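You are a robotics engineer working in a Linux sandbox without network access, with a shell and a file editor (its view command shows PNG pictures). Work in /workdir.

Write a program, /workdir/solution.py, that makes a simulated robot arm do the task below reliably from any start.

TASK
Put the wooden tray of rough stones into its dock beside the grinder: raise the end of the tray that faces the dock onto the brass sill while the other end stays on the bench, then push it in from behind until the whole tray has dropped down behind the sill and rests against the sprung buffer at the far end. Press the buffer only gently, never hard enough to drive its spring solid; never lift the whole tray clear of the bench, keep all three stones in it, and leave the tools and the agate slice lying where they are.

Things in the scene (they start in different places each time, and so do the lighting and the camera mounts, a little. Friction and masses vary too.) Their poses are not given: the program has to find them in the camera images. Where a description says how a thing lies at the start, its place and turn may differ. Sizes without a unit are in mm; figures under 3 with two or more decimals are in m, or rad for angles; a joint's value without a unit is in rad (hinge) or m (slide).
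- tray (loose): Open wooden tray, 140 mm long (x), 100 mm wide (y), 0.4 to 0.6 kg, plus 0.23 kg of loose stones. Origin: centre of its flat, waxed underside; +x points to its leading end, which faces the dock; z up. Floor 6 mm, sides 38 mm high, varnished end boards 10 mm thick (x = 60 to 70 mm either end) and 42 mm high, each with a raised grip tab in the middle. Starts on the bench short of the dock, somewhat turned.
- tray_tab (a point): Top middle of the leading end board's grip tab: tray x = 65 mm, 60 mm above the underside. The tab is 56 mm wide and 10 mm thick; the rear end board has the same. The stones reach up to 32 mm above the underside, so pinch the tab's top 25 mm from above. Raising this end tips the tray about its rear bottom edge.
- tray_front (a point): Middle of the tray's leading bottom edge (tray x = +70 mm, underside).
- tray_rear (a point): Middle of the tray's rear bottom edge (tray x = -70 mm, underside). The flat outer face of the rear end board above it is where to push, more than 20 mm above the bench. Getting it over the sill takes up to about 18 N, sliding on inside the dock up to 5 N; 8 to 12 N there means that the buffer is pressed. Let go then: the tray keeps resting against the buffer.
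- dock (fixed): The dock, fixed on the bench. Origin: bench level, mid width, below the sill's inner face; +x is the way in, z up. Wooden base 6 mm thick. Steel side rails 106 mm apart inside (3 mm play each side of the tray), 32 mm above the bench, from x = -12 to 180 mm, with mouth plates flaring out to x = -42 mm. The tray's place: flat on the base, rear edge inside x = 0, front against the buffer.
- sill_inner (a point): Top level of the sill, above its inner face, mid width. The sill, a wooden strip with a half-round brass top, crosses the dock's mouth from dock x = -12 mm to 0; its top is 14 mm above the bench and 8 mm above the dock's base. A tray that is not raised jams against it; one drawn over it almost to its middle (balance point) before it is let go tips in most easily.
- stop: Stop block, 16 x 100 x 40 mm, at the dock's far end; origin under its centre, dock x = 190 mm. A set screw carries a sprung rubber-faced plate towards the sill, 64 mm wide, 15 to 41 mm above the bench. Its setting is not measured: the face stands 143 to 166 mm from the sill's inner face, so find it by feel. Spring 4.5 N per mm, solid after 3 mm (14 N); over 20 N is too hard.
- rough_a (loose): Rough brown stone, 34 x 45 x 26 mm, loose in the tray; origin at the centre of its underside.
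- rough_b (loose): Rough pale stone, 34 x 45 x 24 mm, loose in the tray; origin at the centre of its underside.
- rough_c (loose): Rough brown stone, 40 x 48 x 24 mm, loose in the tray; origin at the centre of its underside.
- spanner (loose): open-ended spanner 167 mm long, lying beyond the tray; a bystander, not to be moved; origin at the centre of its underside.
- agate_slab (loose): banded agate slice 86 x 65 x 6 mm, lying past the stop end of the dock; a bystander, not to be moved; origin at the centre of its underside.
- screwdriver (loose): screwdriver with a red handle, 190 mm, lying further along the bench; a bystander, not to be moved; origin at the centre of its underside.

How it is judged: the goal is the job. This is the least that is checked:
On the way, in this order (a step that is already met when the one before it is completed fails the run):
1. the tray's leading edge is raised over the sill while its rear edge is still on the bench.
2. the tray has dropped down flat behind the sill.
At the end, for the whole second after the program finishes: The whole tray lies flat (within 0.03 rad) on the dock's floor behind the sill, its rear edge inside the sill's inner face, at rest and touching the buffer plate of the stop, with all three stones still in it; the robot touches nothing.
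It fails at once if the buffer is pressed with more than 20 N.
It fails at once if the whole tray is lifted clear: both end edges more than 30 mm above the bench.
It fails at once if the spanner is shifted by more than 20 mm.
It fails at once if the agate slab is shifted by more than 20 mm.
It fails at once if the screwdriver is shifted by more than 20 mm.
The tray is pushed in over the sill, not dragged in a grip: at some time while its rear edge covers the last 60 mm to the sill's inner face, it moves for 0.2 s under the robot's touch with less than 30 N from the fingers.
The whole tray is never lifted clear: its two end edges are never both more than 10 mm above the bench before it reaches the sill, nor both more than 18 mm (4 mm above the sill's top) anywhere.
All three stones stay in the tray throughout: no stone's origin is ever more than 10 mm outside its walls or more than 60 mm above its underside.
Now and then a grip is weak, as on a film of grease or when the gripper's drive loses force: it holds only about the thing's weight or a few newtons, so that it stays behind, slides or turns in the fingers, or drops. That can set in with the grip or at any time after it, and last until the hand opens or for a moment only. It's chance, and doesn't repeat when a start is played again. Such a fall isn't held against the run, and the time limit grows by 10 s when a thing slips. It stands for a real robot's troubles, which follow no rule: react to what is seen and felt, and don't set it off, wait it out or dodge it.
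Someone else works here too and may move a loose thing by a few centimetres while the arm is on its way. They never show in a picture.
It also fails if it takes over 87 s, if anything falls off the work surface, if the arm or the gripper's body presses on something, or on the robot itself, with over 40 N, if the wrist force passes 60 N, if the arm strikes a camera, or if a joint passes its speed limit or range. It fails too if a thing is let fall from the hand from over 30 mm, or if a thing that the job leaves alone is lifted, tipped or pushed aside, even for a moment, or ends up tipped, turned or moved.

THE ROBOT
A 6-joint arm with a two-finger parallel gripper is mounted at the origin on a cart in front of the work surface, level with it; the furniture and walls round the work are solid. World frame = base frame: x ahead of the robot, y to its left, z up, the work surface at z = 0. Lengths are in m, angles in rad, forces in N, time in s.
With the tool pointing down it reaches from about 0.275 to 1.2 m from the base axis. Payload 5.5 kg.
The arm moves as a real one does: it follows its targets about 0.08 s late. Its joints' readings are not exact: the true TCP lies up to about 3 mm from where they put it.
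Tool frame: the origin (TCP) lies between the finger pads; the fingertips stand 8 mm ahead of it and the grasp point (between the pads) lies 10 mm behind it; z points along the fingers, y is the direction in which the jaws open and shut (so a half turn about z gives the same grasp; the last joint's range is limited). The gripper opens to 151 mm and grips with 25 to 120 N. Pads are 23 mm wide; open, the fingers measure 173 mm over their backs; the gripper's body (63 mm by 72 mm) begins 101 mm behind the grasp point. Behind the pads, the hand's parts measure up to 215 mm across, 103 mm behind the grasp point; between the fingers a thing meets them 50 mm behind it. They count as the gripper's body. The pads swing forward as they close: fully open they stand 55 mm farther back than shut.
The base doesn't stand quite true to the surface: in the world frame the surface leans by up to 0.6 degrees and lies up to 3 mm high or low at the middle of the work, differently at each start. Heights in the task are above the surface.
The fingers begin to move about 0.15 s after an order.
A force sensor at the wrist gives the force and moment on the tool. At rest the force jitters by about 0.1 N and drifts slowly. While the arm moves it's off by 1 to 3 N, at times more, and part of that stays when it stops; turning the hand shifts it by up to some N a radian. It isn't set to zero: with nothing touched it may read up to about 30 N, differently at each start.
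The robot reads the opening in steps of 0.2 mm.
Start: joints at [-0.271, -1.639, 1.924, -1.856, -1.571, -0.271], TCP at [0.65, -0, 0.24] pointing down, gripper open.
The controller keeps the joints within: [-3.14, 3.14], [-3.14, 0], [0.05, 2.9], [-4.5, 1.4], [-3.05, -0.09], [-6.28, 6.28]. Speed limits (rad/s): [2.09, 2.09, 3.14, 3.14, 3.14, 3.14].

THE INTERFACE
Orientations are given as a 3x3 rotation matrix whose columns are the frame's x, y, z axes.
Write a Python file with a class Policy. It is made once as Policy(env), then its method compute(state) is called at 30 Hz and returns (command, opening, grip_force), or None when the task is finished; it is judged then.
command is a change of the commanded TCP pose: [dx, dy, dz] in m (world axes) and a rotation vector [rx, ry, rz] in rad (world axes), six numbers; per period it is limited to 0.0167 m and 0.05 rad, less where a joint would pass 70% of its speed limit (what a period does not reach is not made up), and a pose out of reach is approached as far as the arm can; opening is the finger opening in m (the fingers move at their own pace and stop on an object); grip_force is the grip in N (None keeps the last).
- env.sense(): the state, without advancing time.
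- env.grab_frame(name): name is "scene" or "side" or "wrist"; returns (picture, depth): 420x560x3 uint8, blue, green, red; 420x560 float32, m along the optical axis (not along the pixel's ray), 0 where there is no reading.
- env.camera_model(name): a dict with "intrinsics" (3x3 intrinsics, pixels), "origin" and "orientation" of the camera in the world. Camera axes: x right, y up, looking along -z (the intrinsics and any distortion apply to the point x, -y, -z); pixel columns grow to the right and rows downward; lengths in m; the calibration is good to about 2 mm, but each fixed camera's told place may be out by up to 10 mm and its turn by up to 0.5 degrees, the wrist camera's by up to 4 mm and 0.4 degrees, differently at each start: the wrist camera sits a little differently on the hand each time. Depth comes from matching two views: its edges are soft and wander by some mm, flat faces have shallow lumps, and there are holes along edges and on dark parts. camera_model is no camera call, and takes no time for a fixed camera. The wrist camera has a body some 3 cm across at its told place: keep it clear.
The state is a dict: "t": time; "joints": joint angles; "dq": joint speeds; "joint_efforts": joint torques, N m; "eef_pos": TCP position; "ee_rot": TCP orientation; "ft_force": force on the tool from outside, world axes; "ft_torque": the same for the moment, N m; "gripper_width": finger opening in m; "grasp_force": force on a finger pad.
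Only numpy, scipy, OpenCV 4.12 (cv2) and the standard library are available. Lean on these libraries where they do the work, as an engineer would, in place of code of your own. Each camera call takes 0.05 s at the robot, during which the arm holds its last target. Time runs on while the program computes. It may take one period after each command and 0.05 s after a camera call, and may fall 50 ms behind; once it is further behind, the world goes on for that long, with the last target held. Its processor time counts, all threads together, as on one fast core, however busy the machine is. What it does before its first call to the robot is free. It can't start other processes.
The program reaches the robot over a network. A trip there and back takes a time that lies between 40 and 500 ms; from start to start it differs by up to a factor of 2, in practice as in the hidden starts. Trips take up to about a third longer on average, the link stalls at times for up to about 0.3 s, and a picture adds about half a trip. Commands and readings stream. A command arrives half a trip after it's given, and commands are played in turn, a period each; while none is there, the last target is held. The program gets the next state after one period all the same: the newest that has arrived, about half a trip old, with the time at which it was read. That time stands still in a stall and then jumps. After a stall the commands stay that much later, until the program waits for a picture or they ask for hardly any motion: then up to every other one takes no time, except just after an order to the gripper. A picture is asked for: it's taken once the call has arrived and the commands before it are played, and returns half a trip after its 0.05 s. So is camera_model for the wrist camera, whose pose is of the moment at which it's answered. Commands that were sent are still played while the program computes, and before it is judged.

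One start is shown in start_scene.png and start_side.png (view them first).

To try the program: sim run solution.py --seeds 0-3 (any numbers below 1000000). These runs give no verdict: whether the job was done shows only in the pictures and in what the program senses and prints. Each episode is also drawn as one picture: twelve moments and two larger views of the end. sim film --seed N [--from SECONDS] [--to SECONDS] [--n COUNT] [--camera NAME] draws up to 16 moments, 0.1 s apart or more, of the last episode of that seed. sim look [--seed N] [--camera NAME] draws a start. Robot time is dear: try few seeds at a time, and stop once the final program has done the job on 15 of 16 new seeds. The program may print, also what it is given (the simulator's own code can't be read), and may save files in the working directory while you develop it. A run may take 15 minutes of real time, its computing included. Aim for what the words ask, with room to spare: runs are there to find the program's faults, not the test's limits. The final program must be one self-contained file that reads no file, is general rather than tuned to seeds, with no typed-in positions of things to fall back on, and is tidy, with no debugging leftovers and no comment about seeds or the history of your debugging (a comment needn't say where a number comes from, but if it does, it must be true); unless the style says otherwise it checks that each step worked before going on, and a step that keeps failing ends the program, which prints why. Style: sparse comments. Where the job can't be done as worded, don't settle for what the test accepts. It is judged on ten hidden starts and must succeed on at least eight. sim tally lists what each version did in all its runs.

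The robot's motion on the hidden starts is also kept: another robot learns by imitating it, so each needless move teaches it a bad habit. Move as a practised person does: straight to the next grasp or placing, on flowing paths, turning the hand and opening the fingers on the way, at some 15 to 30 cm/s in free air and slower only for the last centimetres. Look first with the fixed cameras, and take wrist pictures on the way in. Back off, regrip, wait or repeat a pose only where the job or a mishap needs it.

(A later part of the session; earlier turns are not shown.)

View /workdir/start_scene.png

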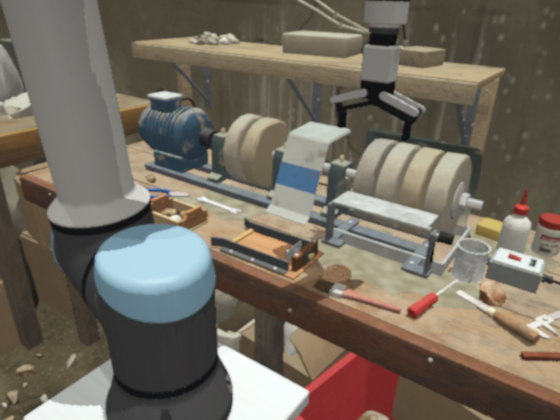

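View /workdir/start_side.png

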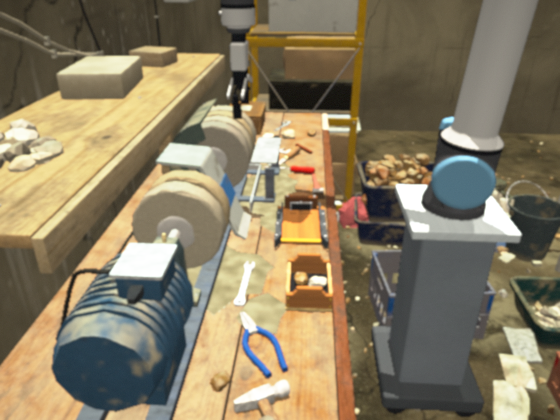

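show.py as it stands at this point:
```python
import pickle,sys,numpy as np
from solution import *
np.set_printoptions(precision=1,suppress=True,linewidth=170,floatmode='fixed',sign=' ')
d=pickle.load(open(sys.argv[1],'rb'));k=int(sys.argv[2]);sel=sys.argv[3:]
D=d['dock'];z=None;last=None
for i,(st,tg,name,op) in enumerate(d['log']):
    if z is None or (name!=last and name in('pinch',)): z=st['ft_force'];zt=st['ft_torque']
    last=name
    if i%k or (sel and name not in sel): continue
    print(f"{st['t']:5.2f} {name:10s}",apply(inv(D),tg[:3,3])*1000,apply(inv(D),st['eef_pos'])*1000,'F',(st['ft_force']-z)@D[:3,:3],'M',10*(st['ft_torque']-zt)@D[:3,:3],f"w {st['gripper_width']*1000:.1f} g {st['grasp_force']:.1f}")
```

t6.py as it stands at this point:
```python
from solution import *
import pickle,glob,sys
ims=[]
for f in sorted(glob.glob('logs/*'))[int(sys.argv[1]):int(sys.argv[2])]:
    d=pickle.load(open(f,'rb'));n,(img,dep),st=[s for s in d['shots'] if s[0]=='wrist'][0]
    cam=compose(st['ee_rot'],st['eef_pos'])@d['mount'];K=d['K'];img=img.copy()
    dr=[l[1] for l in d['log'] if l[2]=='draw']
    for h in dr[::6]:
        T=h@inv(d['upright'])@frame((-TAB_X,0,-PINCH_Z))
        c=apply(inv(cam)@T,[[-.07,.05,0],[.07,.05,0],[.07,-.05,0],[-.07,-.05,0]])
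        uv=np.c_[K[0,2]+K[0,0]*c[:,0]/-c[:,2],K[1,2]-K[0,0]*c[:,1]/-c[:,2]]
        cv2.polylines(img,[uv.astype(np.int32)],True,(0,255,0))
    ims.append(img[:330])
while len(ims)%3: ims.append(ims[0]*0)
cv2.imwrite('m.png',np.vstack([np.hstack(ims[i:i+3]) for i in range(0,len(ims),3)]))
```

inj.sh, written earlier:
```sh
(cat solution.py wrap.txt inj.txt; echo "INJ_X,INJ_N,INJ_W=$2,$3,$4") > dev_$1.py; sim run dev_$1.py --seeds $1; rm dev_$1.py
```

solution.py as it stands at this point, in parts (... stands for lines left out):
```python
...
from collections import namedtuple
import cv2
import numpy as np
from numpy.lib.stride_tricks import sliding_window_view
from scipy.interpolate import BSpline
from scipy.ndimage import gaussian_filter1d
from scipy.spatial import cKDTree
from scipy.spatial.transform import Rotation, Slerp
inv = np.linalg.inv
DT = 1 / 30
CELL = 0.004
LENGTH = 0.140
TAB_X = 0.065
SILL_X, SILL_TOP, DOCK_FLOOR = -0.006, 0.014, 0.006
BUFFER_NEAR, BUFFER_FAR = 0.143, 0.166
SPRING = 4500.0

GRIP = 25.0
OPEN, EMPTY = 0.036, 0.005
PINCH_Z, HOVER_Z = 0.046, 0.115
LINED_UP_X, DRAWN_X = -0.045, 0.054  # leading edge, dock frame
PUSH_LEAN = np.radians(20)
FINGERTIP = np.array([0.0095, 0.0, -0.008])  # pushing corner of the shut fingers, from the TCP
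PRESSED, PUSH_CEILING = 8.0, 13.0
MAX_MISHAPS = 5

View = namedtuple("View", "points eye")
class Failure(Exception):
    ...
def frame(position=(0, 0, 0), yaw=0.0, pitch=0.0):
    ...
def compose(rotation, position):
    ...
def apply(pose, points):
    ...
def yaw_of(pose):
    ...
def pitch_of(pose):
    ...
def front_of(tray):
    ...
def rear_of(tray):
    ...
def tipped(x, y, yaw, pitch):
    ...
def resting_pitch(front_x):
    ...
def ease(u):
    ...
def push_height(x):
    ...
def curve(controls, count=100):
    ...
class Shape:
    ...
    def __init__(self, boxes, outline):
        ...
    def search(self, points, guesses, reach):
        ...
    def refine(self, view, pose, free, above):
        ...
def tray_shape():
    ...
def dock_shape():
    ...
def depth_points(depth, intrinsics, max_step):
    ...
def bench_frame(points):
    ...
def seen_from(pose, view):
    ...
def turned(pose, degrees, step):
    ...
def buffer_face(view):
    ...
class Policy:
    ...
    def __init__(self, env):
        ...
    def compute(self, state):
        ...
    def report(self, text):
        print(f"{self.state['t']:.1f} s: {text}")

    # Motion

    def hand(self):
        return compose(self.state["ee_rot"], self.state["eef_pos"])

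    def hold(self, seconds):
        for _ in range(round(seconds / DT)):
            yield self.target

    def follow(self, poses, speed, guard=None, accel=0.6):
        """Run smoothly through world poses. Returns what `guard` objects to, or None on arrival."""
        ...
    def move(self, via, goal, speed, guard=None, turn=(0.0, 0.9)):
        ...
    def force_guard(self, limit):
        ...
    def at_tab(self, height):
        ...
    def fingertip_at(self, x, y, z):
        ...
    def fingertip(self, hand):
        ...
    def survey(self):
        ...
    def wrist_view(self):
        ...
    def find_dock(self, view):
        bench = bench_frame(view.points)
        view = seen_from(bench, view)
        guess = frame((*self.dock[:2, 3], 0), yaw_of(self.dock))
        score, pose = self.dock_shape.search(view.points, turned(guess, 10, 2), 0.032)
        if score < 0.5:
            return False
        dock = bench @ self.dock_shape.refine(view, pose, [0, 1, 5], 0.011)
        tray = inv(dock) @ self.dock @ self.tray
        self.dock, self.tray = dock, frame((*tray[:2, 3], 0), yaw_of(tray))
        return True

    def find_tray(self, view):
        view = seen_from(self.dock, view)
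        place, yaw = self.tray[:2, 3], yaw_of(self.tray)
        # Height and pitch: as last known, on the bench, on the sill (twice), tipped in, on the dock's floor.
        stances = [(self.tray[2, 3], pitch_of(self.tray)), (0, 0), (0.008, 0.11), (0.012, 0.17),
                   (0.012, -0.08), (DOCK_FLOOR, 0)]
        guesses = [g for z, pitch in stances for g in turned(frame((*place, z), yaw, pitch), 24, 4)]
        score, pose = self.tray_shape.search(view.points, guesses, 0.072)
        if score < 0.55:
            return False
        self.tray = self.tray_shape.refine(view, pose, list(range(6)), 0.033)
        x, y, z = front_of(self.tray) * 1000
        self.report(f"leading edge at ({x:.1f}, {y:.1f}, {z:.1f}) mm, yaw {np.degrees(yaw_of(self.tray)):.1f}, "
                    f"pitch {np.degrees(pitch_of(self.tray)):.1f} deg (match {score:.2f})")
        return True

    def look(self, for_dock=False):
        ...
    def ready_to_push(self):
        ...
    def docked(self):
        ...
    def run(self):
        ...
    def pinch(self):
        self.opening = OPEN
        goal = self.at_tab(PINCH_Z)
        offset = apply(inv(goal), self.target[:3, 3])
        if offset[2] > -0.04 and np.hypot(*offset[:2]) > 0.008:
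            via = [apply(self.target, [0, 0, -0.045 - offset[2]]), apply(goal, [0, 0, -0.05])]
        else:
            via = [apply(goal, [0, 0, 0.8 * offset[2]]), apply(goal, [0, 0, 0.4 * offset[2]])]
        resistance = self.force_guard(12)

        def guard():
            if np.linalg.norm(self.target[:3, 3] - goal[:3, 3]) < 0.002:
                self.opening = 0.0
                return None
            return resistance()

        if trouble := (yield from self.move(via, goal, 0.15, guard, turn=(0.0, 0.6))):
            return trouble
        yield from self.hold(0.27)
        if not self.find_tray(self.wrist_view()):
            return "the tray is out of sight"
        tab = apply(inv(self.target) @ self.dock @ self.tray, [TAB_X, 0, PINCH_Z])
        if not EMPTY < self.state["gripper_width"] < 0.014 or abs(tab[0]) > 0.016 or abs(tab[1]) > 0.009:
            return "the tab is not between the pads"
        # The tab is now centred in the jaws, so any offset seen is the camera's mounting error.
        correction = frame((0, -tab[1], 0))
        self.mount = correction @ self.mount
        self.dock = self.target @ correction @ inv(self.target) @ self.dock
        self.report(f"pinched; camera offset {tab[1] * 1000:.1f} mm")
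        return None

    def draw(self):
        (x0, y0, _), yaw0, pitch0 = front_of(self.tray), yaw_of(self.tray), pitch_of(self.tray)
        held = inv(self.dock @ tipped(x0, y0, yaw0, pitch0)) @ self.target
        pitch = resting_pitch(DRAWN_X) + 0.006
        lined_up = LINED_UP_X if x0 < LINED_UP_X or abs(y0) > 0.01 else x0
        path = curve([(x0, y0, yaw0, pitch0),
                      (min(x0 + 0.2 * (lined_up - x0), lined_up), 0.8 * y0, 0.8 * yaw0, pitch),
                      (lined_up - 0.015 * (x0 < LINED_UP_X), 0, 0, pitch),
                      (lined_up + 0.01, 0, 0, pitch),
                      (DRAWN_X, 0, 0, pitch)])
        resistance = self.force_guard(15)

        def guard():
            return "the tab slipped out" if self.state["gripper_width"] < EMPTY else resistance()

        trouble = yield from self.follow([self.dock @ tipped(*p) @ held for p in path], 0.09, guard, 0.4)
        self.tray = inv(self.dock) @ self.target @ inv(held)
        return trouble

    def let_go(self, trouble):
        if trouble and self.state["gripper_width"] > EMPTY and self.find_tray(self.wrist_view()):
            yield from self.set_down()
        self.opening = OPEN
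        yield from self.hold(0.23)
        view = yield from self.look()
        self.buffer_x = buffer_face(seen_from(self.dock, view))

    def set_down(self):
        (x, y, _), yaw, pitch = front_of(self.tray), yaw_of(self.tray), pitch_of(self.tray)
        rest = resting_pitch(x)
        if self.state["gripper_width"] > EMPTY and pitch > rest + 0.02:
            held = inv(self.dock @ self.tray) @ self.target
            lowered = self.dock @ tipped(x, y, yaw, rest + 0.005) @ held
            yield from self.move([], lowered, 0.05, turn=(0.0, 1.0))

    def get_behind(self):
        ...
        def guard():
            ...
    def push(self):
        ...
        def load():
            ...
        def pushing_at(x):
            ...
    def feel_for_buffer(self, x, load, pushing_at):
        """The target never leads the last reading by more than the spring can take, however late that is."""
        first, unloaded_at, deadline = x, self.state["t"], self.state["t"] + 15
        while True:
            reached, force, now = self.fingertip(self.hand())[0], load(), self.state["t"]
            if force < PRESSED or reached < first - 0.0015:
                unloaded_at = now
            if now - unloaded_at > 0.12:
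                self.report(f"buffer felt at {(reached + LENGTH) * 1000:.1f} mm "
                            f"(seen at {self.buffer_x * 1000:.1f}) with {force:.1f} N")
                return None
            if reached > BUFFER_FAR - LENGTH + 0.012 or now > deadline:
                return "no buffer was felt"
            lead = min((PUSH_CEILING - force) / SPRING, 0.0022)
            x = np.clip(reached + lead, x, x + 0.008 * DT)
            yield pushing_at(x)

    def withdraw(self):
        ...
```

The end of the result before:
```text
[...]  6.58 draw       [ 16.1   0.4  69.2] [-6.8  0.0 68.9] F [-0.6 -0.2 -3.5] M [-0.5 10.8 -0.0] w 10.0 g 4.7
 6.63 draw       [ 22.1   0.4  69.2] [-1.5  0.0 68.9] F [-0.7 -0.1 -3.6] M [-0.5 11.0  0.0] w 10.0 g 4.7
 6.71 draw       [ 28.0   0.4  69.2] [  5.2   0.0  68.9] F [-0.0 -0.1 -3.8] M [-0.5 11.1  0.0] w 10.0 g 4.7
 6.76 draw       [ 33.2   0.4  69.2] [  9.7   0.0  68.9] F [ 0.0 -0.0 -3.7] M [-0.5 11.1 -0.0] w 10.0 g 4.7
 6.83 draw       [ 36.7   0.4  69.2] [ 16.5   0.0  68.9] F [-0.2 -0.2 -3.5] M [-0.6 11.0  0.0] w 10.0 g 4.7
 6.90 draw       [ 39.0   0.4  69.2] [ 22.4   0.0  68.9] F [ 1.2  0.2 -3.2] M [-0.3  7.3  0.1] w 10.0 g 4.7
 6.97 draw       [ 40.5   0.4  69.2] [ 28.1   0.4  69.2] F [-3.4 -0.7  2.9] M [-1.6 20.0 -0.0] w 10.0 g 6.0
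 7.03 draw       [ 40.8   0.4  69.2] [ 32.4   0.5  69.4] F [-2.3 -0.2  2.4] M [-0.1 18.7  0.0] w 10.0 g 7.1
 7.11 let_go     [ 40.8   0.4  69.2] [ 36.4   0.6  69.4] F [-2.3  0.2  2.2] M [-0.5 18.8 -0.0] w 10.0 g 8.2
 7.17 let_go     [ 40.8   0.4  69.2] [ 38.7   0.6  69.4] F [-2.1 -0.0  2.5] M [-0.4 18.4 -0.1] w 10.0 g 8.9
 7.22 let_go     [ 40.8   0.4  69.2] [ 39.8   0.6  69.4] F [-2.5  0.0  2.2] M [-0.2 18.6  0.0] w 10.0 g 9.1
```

```bash
cd /workdir; bash inj.sh 10 -0.07 6 0.012 & bash inj.sh 11 -0.035 100 0.0115 & bash inj.sh 12 -0.05 5 0.0108 & wait
```

```text
seed 12: ran (21.05 s, 0.38 s of it while the program computed)
  peaks (forces smoothed over 0.04 s; joint_speed as a share of its limit): {'wrist_N': 9.75, 'joint_speed': 0.25}
  printed:
    0.0 s: survey matches: tray 0.67, dock 0.65
    3.8 s: leading edge at (-69.0, 17.2, -0.6) mm, yaw 6.1, pitch -0.0 deg (match 0.91)
    5.4 s: leading edge at (-68.3, 16.8, -0.2) mm, yaw 5.9, pitch 0.1 deg (match 0.86)
    5.4 s: pinched; camera offset 0.6 mm
    inject 6.225 -0.04752352696154116
    7.5 s: leading edge at (-41.1, -0.1, -0.0) mm, yaw 0.3, pitch 0.0 deg (match 0.85)
    7.5 s: the tab slipped out
    9.3 s: leading edge at (-41.1, -0.3, -0.1) mm, yaw 0.1, pitch 0.1 deg (match 0.86)
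    9.3 s: pinched; camera offset -0.1 mm
    11.8 s: leading edge at (53.8, -0.5, 24.6) mm, yaw -0.1, pitch 10.1 deg (match 0.80)
    17.9 s: buffer felt at 160.1 mm (seen at 157.3) with 8.3 N
    19.5 s: leading edge at (156.6, -2.3, 5.7) mm, yaw -0.1, pitch -0.0 deg (match 0.87)
    19.5 s: the tray is docked
    /workdir/logs/009_1621.pkl
seed 10: ran (16.62 s, 0.38 s of it while the program computed)
  peaks (forces smoothed over 0.04 s; joint_speed as a share of its limit): {'wrist_N': 14.52, 'joint_speed': 0.23}
  printed:
    0.0 s: survey matches: tray 0.65, dock 0.65
    3.4 s: leading edge at (-51.9, -24.9, -0.2) mm, yaw -1.1, pitch 0.1 deg (match 0.91)
    5.1 s: leading edge at (-54.2, -25.1, 0.2) mm, yaw -1.1, pitch 0.1 deg (match 0.85)
    5.1 s: pinched; camera offset -2.4 mm
    inject 4.6167 -0.054253601926791545
    8.0 s: leading edge at (47.4, -2.0, 21.3) mm, yaw -0.2, pitch 7.9 deg (match 0.75)
    13.6 s: buffer felt at 157.0 mm (seen at 156.4) with 8.6 N
    15.2 s: leading edge at (156.5, 0.9, 6.0) mm, yaw 0.2, pitch -0.1 deg (match 0.89)
    15.2 s: the tray is docked
    /workdir/logs/010_1620.pkl
seed 11: ran (20.22 s, 0.38 s of it while the program computed)
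  peaks (forces smoothed over 0.04 s; joint_speed as a share of its limit): {'wrist_N': 9.25, 'joint_speed': 0.24}
  printed:
    0.0 s: survey matches: tray 0.69, dock 0.57
    3.5 s: leading edge at (-73.8, -20.8, -0.6) mm, yaw -6.6, pitch -0.1 deg (match 0.91)
    5.1 s: leading edge at (-71.7, -21.0, -0.3) mm, yaw -6.6, pitch 0.0 deg (match 0.85)
    5.1 s: pinched; camera offset 2.0 mm
    inject 6.0833 -0.033193389260316966
    7.9 s: leading edge at (-11.2, -0.5, -0.9) mm, yaw 0.1, pitch -0.0 deg (match 0.99)
    7.9 s: the tray is not far enough on the sill
    9.7 s: leading edge at (-11.2, -0.4, -0.7) mm, yaw 0.1, pitch -0.0 deg (match 0.86)
    9.7 s: pinched; camera offset 0.1 mm
    11.8 s: leading edge at (54.3, -0.4, 24.0) mm, yaw -0.1, pitch 10.3 deg (match 0.80)
    17.2 s: buffer felt at 148.2 mm (seen at 147.2) with 8.3 N
    18.8 s: leading edge at (147.4, 0.2, 5.4) mm, yaw 0.2, pitch -0.1 deg (match 0.89)
    18.8 s: the tray is docked
    /workdir/logs/011_1626.pkl
seed 12 drawn, picture: /workdir/pics/film_16_12.png
1 run
seed 10 drawn, picture: /workdir/pics/film_15_10.png
1 run
seed 11 drawn, picture: /workdir/pics/film_17_11.png
1 run
```

```bash
cd /workdir; python3 show.py logs/010* 2 draw let_go; python3 show.py logs/009* 3 draw let_go pinch | sed -n 12,80p; python3 t6.py 9 12
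```

View /workdir/pics/film_15_10.png

```text
 5.22 draw       [-59.4 -24.6  46.0] [-59.3 -24.5  45.9] F [ 1.5 -0.3  3.1] M [-0.4 -3.8  0.0] w 8.5 g 26.2
 5.27 draw       [-59.6 -24.5  46.8] [-59.3 -24.5  45.9] F [ 1.5 -0.4  3.0] M [-0.4 -3.9  0.0] w 8.5 g 26.2
 5.36 draw       [-60.0 -24.1  48.4] [-59.3 -24.5  45.9] F [ 1.5 -0.3  3.0] M [-0.5 -3.8  0.0] w 8.5 g 26.2
 5.42 draw       [-60.8 -23.4  51.1] [-59.3 -24.5  45.9] F [ 1.5 -0.0  2.5] M [ 0.7 -4.1  0.1] w 8.5 g 26.2
 5.49 draw       [-61.8 -22.3  54.7] [-59.3 -24.6  46.0] F [ 1.1  0.2 -2.3] M [ 1.6 -1.9 -0.4] w 8.5 g 25.5
 5.54 draw       [-63.0 -21.0  58.4] [-59.3 -24.8  46.2] F [ 1.5 -0.7 -0.1] M [-0.8 -2.2 -0.2] w 10.8 g 0.0
 5.54 draw       [-64.4 -19.2  62.1] [-59.3 -24.8  46.2] F [ 1.5 -0.7 -0.1] M [-0.8 -2.2 -0.2] w 10.8 g 0.0
 5.67 draw       [-65.9 -16.9  65.5] [-60.1 -24.0  49.4] F [ 3.5 -0.1 -0.5] M [-0.7 -9.5 -0.2] w 11.9 g 1.0
 5.76 draw       [-67.7 -13.5  68.4] [-61.2 -22.9  52.5] F [ 1.5 -0.3  1.0] M [-0.6  0.4  0.3] w 8.2 g 26.5
 5.82 draw       [-69.8  -8.2  69.3] [-61.5 -22.8  53.1] F [ 3.0 -0.3 -1.5] M [-0.2  3.0  0.2] w 8.2 g 26.2
 5.89 draw       [-69.4  -2.5  69.3] [-62.1 -22.3  55.7] F [ 0.4 -0.8 -0.9] M [-3.2  8.1  0.5] w 8.2 g 26.6
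 5.95 draw       [-64.2   0.1  69.3] [-63.1 -20.9  58.8] F [ 2.2 -0.7  0.5] M [-3.7 -0.0  0.8] w 8.2 g 26.7
 6.03 draw       [-58.2   0.4  69.3] [-64.7 -18.8  63.0] F [ 0.9 -1.7 -0.3] M [-6.9  5.6  1.0] w 8.2 g 26.4
 6.08 draw       [-52.2   0.4  69.3] [-66.2 -16.5  65.8] F [ 1.1 -2.5  0.0] M [-8.2  6.2  0.8] w 8.2 g 26.5
 6.15 draw       [-46.2   0.4  69.3] [-68.3 -12.6  68.3] F [ 1.3 -2.3  0.3] M [-8.7  6.4  0.6] w 8.2 g 26.4
 6.22 draw       [-40.2   0.4  69.3] [-69.9  -7.2  69.3] F [-0.3 -1.9 -0.7] M [-5.9 11.5  0.6] w 8.2 g 26.2
 6.28 draw       [-34.2   0.4  69.3] [-68.8  -2.8  69.3] F [-1.5  0.8 -1.0] M [-1.0 17.0  1.0] w 8.2 g 26.0
 6.36 draw       [-28.2   0.4  69.3] [-62.6   0.1  69.2] F [-0.6  1.1 -1.6] M [  1.6  14.0   0.1] w 8.2 g 25.9
 6.42 draw       [-22.2   0.4  69.3] [-56.6   0.3  69.2] F [ 0.2  0.3 -1.2] M [ 0.5 13.4 -0.1] w 8.2 g 26.0
 6.47 draw       [-16.2   0.4  69.3] [-52.0   0.3  69.2] F [ 0.3  0.1 -0.8] M [ 0.2 13.6 -0.1] w 8.2 g 26.0
 6.56 draw       [-10.2   0.4  69.3] [-44.5   0.3  69.2] F [ 0.1 -0.2 -1.0] M [ 0.2 13.5 -0.0] w 8.2 g 26.1
 6.60 draw       [-4.2  0.4 69.3] [-40.7   0.3  69.2] F [-0.1 -0.0 -0.6] M [ 0.2 13.4 -0.1] w 8.2 g 26.1
 6.69 draw       [  1.8   0.4  69.3] [-32.5   0.3  69.2] F [ 0.3  0.5 -1.0] M [ 0.1 13.5 -0.1] w 8.2 g 26.1
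 6.76 draw       [  7.8   0.4  69.3] [-26.5   0.3  69.2] F [ 0.1 -0.1 -1.0] M [ 0.3 13.6 -0.1] w 8.2 g 26.1
 6.82 draw       [ 13.8   0.4  69.3] [-21.2   0.3  69.2] F [-0.2  0.2 -0.8] M [ 0.1 13.5 -0.1] w 8.2 g 26.1
 6.89 draw       [ 19.8   0.4  69.3] [-14.5   0.3  69.2] F [-0.2  0.1 -0.9] M [ 0.2 13.5 -0.1] w 8.2 g 26.2
 6.94 draw       [ 25.7   0.4  69.3] [-10.0   0.3  69.2] F [ 0.1  0.1 -0.6] M [ 0.2 13.5 -0.2] w 8.2 g 26.2
 7.02 draw       [ 31.3   0.4  69.3] [-3.2  0.3 69.2] F [-0.3  0.2 -1.1] M [ 0.2 13.5 -0.1] w 8.2 g 26.2
 7.08 draw       [ 35.6   0.4  69.3] [  2.6   0.5  69.4] F [-4.5 -0.8  7.4] M [-2.3 24.5 -0.3] w 8.2 g 27.1
 7.16 draw       [ 38.1   0.4  69.3] [  8.8   1.2  70.1] F [-7.6  0.1 11.6] M [-1.5 34.1 -0.5] w 8.2 g 27.3
 7.22 draw       [ 40.0   0.4  69.3] [ 13.9   1.4  70.3] F [-7.0  0.3 11.9] M [-0.5 33.5 -0.3] w 8.2 g 29.2
 7.29 draw       [ 40.7   0.4  69.3] [ 20.6   1.5  70.4] F [-6.6  0.2 12.6] M [-0.3 33.7 -0.2] w 8.2 g 31.9
 7.34 let_go     [ 40.8   0.4  69.3] [ 25.0   1.6  70.5] F [-6.8  0.2 13.0] M [-0.0 33.1 -0.2] w 8.2 g 33.5
 7.42 let_go     [ 40.8   0.4  69.3] [ 31.6   1.6  70.5] F [-5.6  0.2 12.7] M [ 0.2 30.7 -0.2] w 8.2 g 35.5
 7.49 let_go     [ 40.8   0.4  69.3] [ 35.3   1.5  70.4] F [-5.5  0.2 12.9] M [ 0.2 30.0 -0.2] w 8.2 g 36.5
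 7.56 let_go     [ 40.8   0.4  69.3] [ 37.8   1.5  70.4] F [-5.1 -0.1 12.3] M [ 0.3 29.7 -0.3] w 8.2 g 37.0
 4.93 draw       [-73.5  16.7  45.5] [-73.4  16.5  45.6] F [-0.5  0.5 -0.4] M [ 0.1 -0.9 -0.4] w 36.0 g 0.0
 5.53 draw       [-73.6  16.6  46.4] [-73.5  16.9  45.6] F [ 0.1  0.1  2.5] M [-1.9 -3.6  0.4] w 8.2 g 26.0
 5.62 draw       [-74.0  16.1  49.3] [-73.5  16.9  45.6] F [ 0.1  0.1  2.5] M [-1.9 -3.5  0.4] w 8.2 g 26.0
 5.72 draw       [-74.7  15.0  54.5] [-73.5  16.9  45.6] F [-0.0  0.3  2.0] M [-0.9 -3.0  0.4] w 8.2 g 26.0
 5.82 draw       [-75.4  13.4  60.2] [-73.5  16.6  45.7] F [-0.3  0.7 -4.0] M [ 1.0  0.3 -0.5] w 8.2 g 25.2
 5.91 draw       [-75.7  11.1  65.6] [-73.6  16.1  46.8] F [-0.7  1.0 -4.6] M [ 1.4  2.8 -0.9] w 8.2 g 25.2
 6.03 draw       [-75.0   6.4  69.1] [-74.2  15.2  51.4] F [-0.4  1.1 -4.0] M [ 1.0  3.3 -0.6] w 8.2 g 25.2
 6.12 draw       [-69.6   1.6  69.1] [-74.7  14.1  55.8] F [-0.6  0.3 -3.7] M [ 0.4  6.8 -0.7] w 8.2 g 25.2
 6.22 draw       [-60.8   0.5  69.1] [-75.4  12.4  61.5] F [-1.6  0.3 -4.0] M [ 0.7  9.3 -0.7] w 8.2 g 25.2
 6.33 draw       [-51.8   0.5  69.1] [-75.7   9.6  66.7] F [-2.0  0.8 -4.2] M [ 1.6 12.6 -0.5] w 8.2 g 25.2
 6.41 draw       [-42.8   0.5  69.1] [-74.6   5.6  68.7] F [-3.0  1.2 -4.5] M [ 1.1 15.2 -0.7] w 8.2 g 25.1
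 6.52 draw       [-33.8   0.5  69.1] [-67.9   1.1  68.8] F [-1.7 -0.4 -4.3] M [-0.8 13.7 -0.6] w 8.2 g 25.2
 6.62 draw       [-24.8   0.5  69.1] [-59.0   0.1  68.8] F [-1.5  0.7 -4.1] M [ 0.2 12.2 -0.3] w 8.2 g 25.2
 6.72 draw       [-15.8   0.5  69.1] [-49.0   0.3  68.9] F [ 0.5  0.8  0.6] M [ 0.3  3.3 -0.3] w 10.8 g 0.0
 6.82 draw       [-6.8  0.5 69.1] [-40.9   0.5  69.1] F [-0.5  0.6  0.2] M [ 0.1  5.5 -0.4] w 10.2 g 0.0
 6.92 let_go     [-6.8  0.5 69.1] [-31.2   0.5  69.1] F [-1.2  0.8  0.4] M [ 0.1  5.4 -0.4] w 0.0 g 0.0
 7.03 let_go     [-6.8  0.5 69.1] [-22.2   0.5  69.1] F [-0.6  0.7 -0.0] M [ 0.1  5.4 -0.4] w 0.0 g 0.0
 7.60 pinch      [-6.9  0.5 69.4] [-6.8  0.5 69.1] F [-0.0 -1.0  0.1] M [ 0.2 -0.1  0.2] w 36.0 g 0.0
 7.68 pinch      [-7.6  0.5 72.5] [-6.8  0.5 69.1] F [ 0.1 -0.9 -0.0] M [ 0.2 -0.1  0.2] w 36.0 g 0.0
 7.80 pinch      [-10.3   0.4  80.1] [-6.8  0.5 69.1] F [-0.0 -1.0  0.1] M [ 0.1 -0.0  0.2] w 36.0 g 0.0
 7.90 pinch      [-16.4   0.4  88.1] [-6.8  0.5 69.1] F [ 0.1 -0.9 -0.1] M [ 0.1  0.0  0.2] w 36.0 g 0.0
 8.00 pinch      [-26.1   0.3  92.8] [-7.1  0.3 70.2] F [ 0.1 -0.8 -0.9] M [ 0.2  0.2  0.1] w 36.0 g 0.0
 8.10 pinch      [-38.6   0.1  88.8] [-8.4  0.2 75.0] F [-1.0 -1.3 -1.2] M [-0.1  0.9  0.1] w 36.0 g 0.0
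 8.18 pinch      [-43.9   0.0  74.9] [-11.3   0.2  80.9] F [-1.0 -0.4 -1.1] M [-0.0 -0.4  0.1] w 36.0 g 0.0
 8.29 pinch      [-45.7  -0.0  60.7] [-19.3   0.4  89.6] F [ 1.8 -0.7  0.5] M [ 0.0 -6.0  0.4] w 36.0 g 0.0
 8.40 pinch      [-46.1  -0.0  50.8] [-31.1   0.6  92.7] F [ 2.5 -1.0  3.0] M [-0.5 -9.4  0.4] w 36.0 g 0.0
 8.50 pinch      [-46.2  -0.1  46.7] [-40.7   0.8  84.2] F [-1.1 -0.4  1.0] M [-0.3 -4.8  0.4] w 36.0 g 0.0
 8.60 pinch      [-46.2  -0.1  46.0] [-44.7   0.2  69.6] F [-0.2 -1.1 -0.6] M [-0.2 -5.6  0.4] w 36.0 g 0.0
 8.68 pinch      [-46.2  -0.1  46.0] [-45.7  -0.0  59.5] F [-0.3 -1.4 -1.2] M [-0.1 -6.1  0.6] w 36.0 g 0.0
 8.78 pinch      [-46.2  -0.1  46.0] [-46.1  -0.4  49.9] F [-0.1 -1.0 -1.0] M [-0.2 -6.4  0.5] w 36.0 g 0.0
 8.90 draw       [-46.2  -0.1  46.0] [-46.1  -0.3  46.2] F [-0.1 -1.2 -0.5] M [-0.1 -6.6  0.6] w 36.0 g 0.0
 9.43 draw       [-46.5  -0.1  47.0] [-46.2   0.1  46.1] F [ 0.2 -1.2  2.7] M [-2.0 -8.0  1.1] w 8.2 g 26.2
 9.53 draw       [-47.5  -0.0  49.8] [-46.2   0.1  46.1] F [ 0.2 -1.2  2.8] M [-2.0 -8.1  1.1] w 8.2 g 26.2
 9.64 draw       [-49.2  -0.0  55.0] [-46.1   0.1  46.2] F [ 0.6 -0.3  1.4] M [ 1.4 -8.9  1.1] w 8.2 g 26.0
 9.74 draw       [-51.2  -0.0  60.7] [-46.2  -0.2  46.3] F [ 0.5 -0.3 -4.0] M [ 1.6 -7.3  0.1] w 8.2 g 25.2
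 9.82 draw       [-53.2   0.0  66.4] [-46.6  -0.4  47.4] F [ 0.0 -0.1 -4.8] M [ 2.1 -3.8 -0.3] w 8.2 g 25.2
 9.94 draw       [-50.8   0.3  69.7] [-48.0  -0.5  51.7] F [-0.3 -0.7 -4.3] M [ 1.2 -1.4  0.2] w 8.2 g 25.2
10.03 draw       [-41.8   0.3  69.7] [-49.8  -0.4  56.8] F [-0.2 -0.4 -4.3] M [ 0.3  1.2  0.1] w 8.2 g 25.2
10.14 draw       [-32.8   0.3  69.7] [-52.1  -0.4  62.9] F [-0.6 -0.7 -4.8] M [ 0.2  3.7  0.0] w 8.2 g 25.2
10.23 draw       [-23.8   0.3  69.7] [-53.4  -0.2  68.0] F [-6.6 -0.9 -4.8] M [-1.3 17.5 -0.0] w 8.2 g 25.2
10.34 draw       [-14.8   0.3  69.7] [-47.0   0.1  69.5] F [-1.4 -0.6 -4.5] M [ 0.6  7.4  0.1] w 8.2 g 25.2
10.44 draw       [-5.8  0.3 69.7] [-37.8  -0.1  69.4] F [-1.0 -0.7 -4.5] M [ 0.2  6.3  0.1] w 8.2 g 25.2
10.53 draw       [  3.2   0.3  69.7] [-29.4  -0.1  69.4] F [-1.0 -1.1 -4.1] M [ 0.4  6.5  0.1] w 8.2 g 25.2
10.64 draw       [ 12.2   0.3  69.7] [-19.6  -0.1  69.4] F [-0.6 -1.0 -4.2] M [ 0.3  6.7  0.0] w 8.2 g 25.2
10.74 draw       [ 21.2   0.3  69.7] [-11.9  -0.1  69.4] F [-0.4 -1.4 -4.5] M [ 0.7  7.8  0.2] w 8.2 g 25.2
10.83 draw       [ 30.0   0.3  69.7] [-3.9 -0.1 69.4] F [-1.0 -0.1 -4.3] M [ 0.4  6.9  0.1] w 8.2 g 25.2
10.94 draw       [ 36.4   0.3  69.7] [ 5.9 -0.1 69.4] F [-1.1 -1.1 -4.3] M [ 0.3  6.6  0.1] w 8.2 g 25.2
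11.04 draw       [ 39.6   0.3  69.7] [14.9 -0.1 69.4] F [-0.9 -0.6 -4.2] M [ 0.4  6.3  0.1] w 8.2 g 25.2
11.14 draw       [ 40.7   0.3  69.7] [23.8 -0.1 69.4] F [-0.4 -0.6 -4.2] M [ 0.5  6.5  0.1] w 8.2 g 25.2
11.24 let_go     [ 40.7   0.3  69.7] [32.1 -0.1 69.4] F [ 0.2 -0.8 -3.9] M [ 0.5  4.8  0.1] w 8.2 g 25.2
11.34 let_go     [ 40.7   0.3  69.7] [37.3 -0.1 69.4] F [-0.3 -1.0 -4.4] M [ 0.4  5.5  0.2] w 8.2 g 25.2
```

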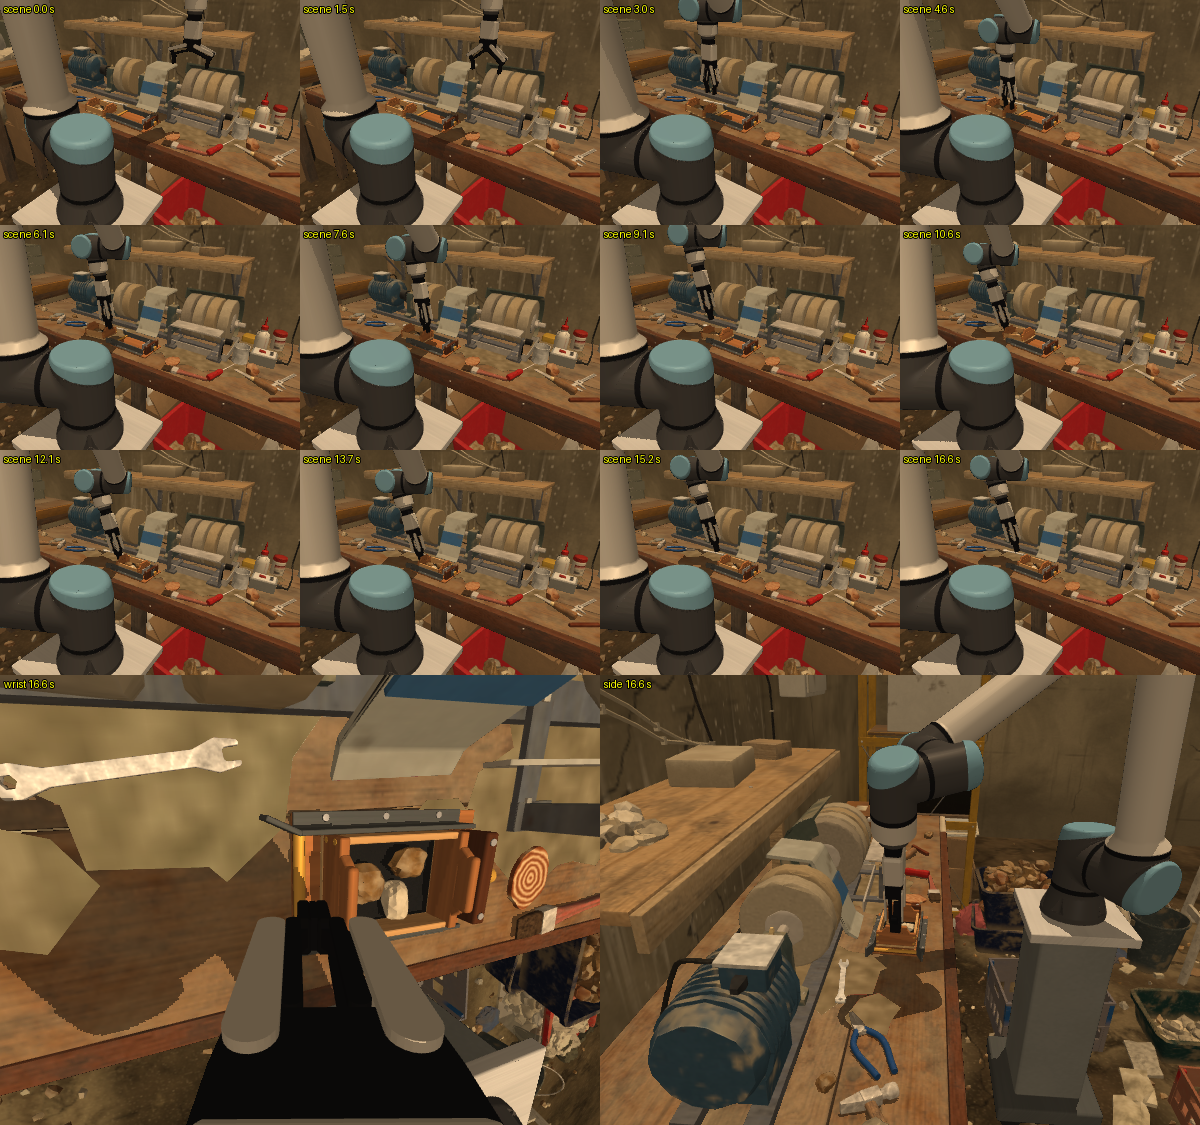

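```bash
cd /workdir; python3 - <<'E'
s=open('solution.py').read()
def R(a,b):
    global s
    assert s.count(a)==1,a
    s=s.replace(a,b)
R('0.046, 0.115','0.046, 0.097')
R('LINED_UP_X, DRAWN_X = -0.045, 0.054  # leading edge, dock frame','MOUTH_X, DRAWN_X = -0.053, 0.054  # leading edge: clear of the mouth plates; just short of balance')
R('''        if offset[2] > -0.04 and np.hypot(*offset[:2]) > 0.008:
            via = [apply(self.target, [0, 0, -0.045 - offset[2]]), apply(goal, [0, 0, -0.05])]
        else:
            via = [apply(goal, [0, 0, 0.8 * offset[2]]), apply(goal, [0, 0, 0.4 * offset[2]])]
''','''        via = [apply(goal, [0, 0, -0.044]), apply(goal, [0, 0, -0.016])]
        if offset[2] > -0.04:
            astride = np.hypot(*offset[:2]) < 0.008
            via = [] if astride else [apply(goal, [*offset[:2], -0.048]), *via]
''')
R('turn=(0.0, 0.6)','turn=(0.0, 0.55)')
R('''        lined_up = LINED_UP_X if x0 < LINED_UP_X or abs(y0) > 0.01 else x0
''','''        lined_up = MOUTH_X if x0 < MOUTH_X or abs(y0) > 0.01 else x0
''')
R('''(lined_up - 0.015 * (x0 < LINED_UP_X), 0, 0, pitch),
                      (lined_up + 0.01, 0, 0, pitch),''','''(lined_up, 0, 0, pitch),
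                      (lined_up + 0.02, 0, 0, pitch),''')
R('''            return "the tab slipped out" if self.state["gripper_width"] < EMPTY else resistance()''','''            return resistance() if self.holding() else "the tab slipped"''')
R('''        if trouble and self.state["gripper_width"] > EMPTY and self.find_tray(self.wrist_view()):''','''        if trouble and self.find_tray(self.wrist_view()) and self.holding():''')
R('''if self.state["gripper_width"] > EMPTY and pitch >''','if pitch >')
R('''        if not EMPTY < self.state["gripper_width"] < 0.014 or abs''','''        if not self.holding() or abs''')
R('''    def hold(self, seconds):''','''    def holding(self):
        return 0.005 < self.state["gripper_width"] < 0.015 and self.state["grasp_force"] > 0.5

    def wait(self, seconds):''')
s=s.replace('self.hold(','self.wait(')
R('OPEN, EMPTY = 0.036, 0.005','OPEN = 0.036')
R('first - 0.0015','first - 0.003')
open('solution.py','w').write(s)
E
cat > t7.py <<'E'
from solution import *
import pickle,glob
for f in sorted(glob.glob('logs/*')):
    d=pickle.load(open(f,'rb'))
    print(f,[(round(s['gripper_width']*1000,1),round(s['grasp_force']),round(float(np.abs(s['dq']).max()),3)) for n,_,s in d['shots'] if n=='wrist'])
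class Env:
    def __init__(s,d): s.d=d
    def sense(s): return s.d['st']
    def grab_frame(s,n): return s.d[n][:2]
    def camera_model(s,n): return s.d[n][2]
o=Shape.search
def sp(self,p,g,r):
    a=o(self,p,g,r);c=apply(a[1],self.outline.mean(0))
    b=o(self,p[np.hypot(*(p-c)[:,:2].T)>.1],g,r);print('   best %.2f without %.2f'%(a[0],b[0]),a[1][:2,3].round(2));return a
Shape.search=sp
for f in sorted(glob.glob('d/r*')): Policy(Env(pickle.load(open(f,'rb')))).survey()
E
python3 t7.py
```

```text
logs/000_1247.pkl [(36.0, 0, 0.003), (8.0, 31, 0.002), (36.0, 0, 0.001), (-0.0, 0, 0.002)]
logs/001_1337.pkl [(36.0, 0, 0.004), (8.2, 31, 0.002), (35.6, 0, 0.002), (-0.0, 0, 0.004)]
logs/002_1334.pkl [(36.0, 0, 0.002), (8.0, 31, 0.002), (36.0, 0, 0.003), (-0.0, 0, 0.002)]
logs/003_1333.pkl [(36.0, 0, 0.002), (8.2, 31, 0.002), (36.0, 0, 0.001), (-0.0, 0, 0.002)]
logs/004_1335.pkl [(36.0, 0, 0.003), (8.2, 31, 0.001), (36.0, 0, 0.003), (-0.0, 0, 0.001)]
logs/005_1371.pkl [(36.0, 0, 0.003), (8.0, 31, 0.002), (35.8, 0, 0.002), (-0.0, 0, 0.001)]
logs/006_1368.pkl [(36.0, 0, 0.002), (7.8, 31, 0.001), (36.0, 0, 0.001), (-0.0, 0, 0.003)]
logs/007_1517.pkl [(36.0, 0, 0.002), (8.5, 26, 0.002), (36.0, 0, 0.001), (-0.0, 0, 0.001)]
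logs/008_1542.pkl [(36.0, 0, 0.003), (8.2, 26, 0.002), (36.0, 0, 0.001), (-0.0, 0, 0.002)]
logs/009_1621.pkl [(36.0, 0, 0.002), (8.2, 26, 0.001), (33.0, 0, 0.002), (8.2, 26, 0.002), (36.0, 0, 0.003), (-0.0, 0, 0.003)]
logs/010_1620.pkl [(36.0, 0, 0.002), (8.5, 26, 0.002), (36.0, 0, 0.003), (-0.0, 0, 0.002)]
logs/011_1626.pkl [(36.0, 0, 0.002), (8.5, 26, 0.001), (36.0, 0, 0.002), (8.5, 26, 0.003), (35.8, 0, 0.002), (-0.0, 0, 0.002)]
   best 0.67 without 0.48 [0.5  0.44]
   best 0.65 without 0.45 [0.46 0.28]
   best 0.41 without 0.42 [0.42 0.65]
0.0 s: survey matches: tray 0.67, dock 0.65
   best 0.64 without 0.46 [0.51 0.42]
   best 0.71 without 0.48 [0.46 0.25]
   best 0.45 without 0.40 [0.4  0.43]
0.0 s: survey matches: tray 0.64, dock 0.71
   best 0.74 without 0.47 [0.51 0.42]
   best 0.42 without 0.40 [0.41 0.41]
   best 0.60 without 0.54 [0.52 0.27]
0.0 s: survey matches: tray 0.74, dock 0.60
   best 0.69 without 0.44 [0.5  0.44]
   best 0.58 without 0.48 [0.52 0.3 ]
   best 0.43 without 0.39 [0.39 0.44]
0.0 s: survey matches: tray 0.69, dock 0.58
```

```bash
cd /workdir; sed -i 's/turned(guess, 10, 2), 0.032/turned(guess, 15, 3), 0.06/; s/yaw, pitch), 24, 4)\]/yaw, pitch), 28, 4)]/' solution.py
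cat > injA.txt <<'E'

_B2=Policy
class Policy(_B2):
    def survey(s):
        r=super().survey(); s.tray=s.tray@frame((0.035,-0.035,0),-0.25); return r
E
cat > injB.txt <<'E'

_B2=Policy
class Policy(_B2):
    first=True
    def pinch(s):
        if s.first: s.tray=s.tray@frame((0.007,0.022,0),0.0)
        s.first=False
        return (yield from super().pinch())
E
cat solution.py wrap.txt injA.txt > devA.py; cat solution.py wrap.txt injB.txt > devB.py; sim run devA.py --seeds 13 & sim run devB.py --seeds 14; wait
```

```text
seed 13: ran (16.67 s, 0.38 s of it while the program computed)
  peaks (forces smoothed over 0.04 s; joint_speed as a share of its limit): {'wrist_N': 9.06, 'joint_speed': 0.29}
  printed:
    0.0 s: survey matches: tray 0.76, dock 0.68
    3.4 s: leading edge at (-107.3, -54.7, -0.1) mm, yaw -13.2, pitch 0.1 deg (match 0.97)
    5.1 s: leading edge at (-104.8, -54.8, -0.4) mm, yaw -13.0, pitch -0.0 deg (match 0.85)
    5.1 s: pinched; camera offset 2.6 mm
    8.3 s: leading edge at (54.4, -0.6, 24.3) mm, yaw -0.1, pitch 10.5 deg (match 0.84)
    13.7 s: buffer felt at 166.2 mm (seen at 164.9) with 8.4 N
    15.2 s: leading edge at (164.5, -0.5, 4.7) mm, yaw -0.3, pitch -0.1 deg (match 0.89)
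    15.2 s: the tray is docked
    /workdir/logs/012_1765.pkl
seed 14: ran (19.22 s, 0.61 s of it while the program computed)
  peaks (forces smoothed over 0.04 s; joint_speed as a share of its limit): {'wrist_N': 9.35, 'joint_speed': 0.24}
  printed:
    0.0 s: survey matches: tray 0.71, dock 0.63
    3.5 s: leading edge at (-85.8, 32.9, -0.5) mm, yaw 3.4, pitch -0.1 deg (match 0.93)
    4.9 s: leading edge at (-77.6, 33.5, -0.5) mm, yaw 2.9, pitch -0.0 deg (match 0.87)
    5.3 s: leading edge at (-77.5, 33.5, -0.4) mm, yaw 3.0, pitch -0.0 deg (match 0.87)
    5.9 s: leading edge at (-77.3, 33.0, -0.3) mm, yaw 2.7, pitch 0.0 deg (match 0.87)
    5.9 s: the tab is not between the pads
    7.6 s: leading edge at (-75.9, 33.2, -0.1) mm, yaw 2.8, pitch 0.1 deg (match 0.86)
    7.6 s: pinched; camera offset 1.5 mm
    10.5 s: leading edge at (53.6, -0.1, 25.2) mm, yaw -0.1, pitch 10.2 deg (match 0.79)
    16.2 s: buffer felt at 164.3 mm (seen at 162.1) with 8.5 N
    17.8 s: leading edge at (162.0, 0.5, 6.0) mm, yaw 0.1, pitch -0.1 deg (match 0.90)
    17.8 s: the tray is docked
    /workdir/logs/013_1766.pkl
seed 13 drawn, picture: /workdir/pics/film_18_13.png
1 run
seed 14 drawn, picture: /workdir/pics/film_19_14.png
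1 run
```

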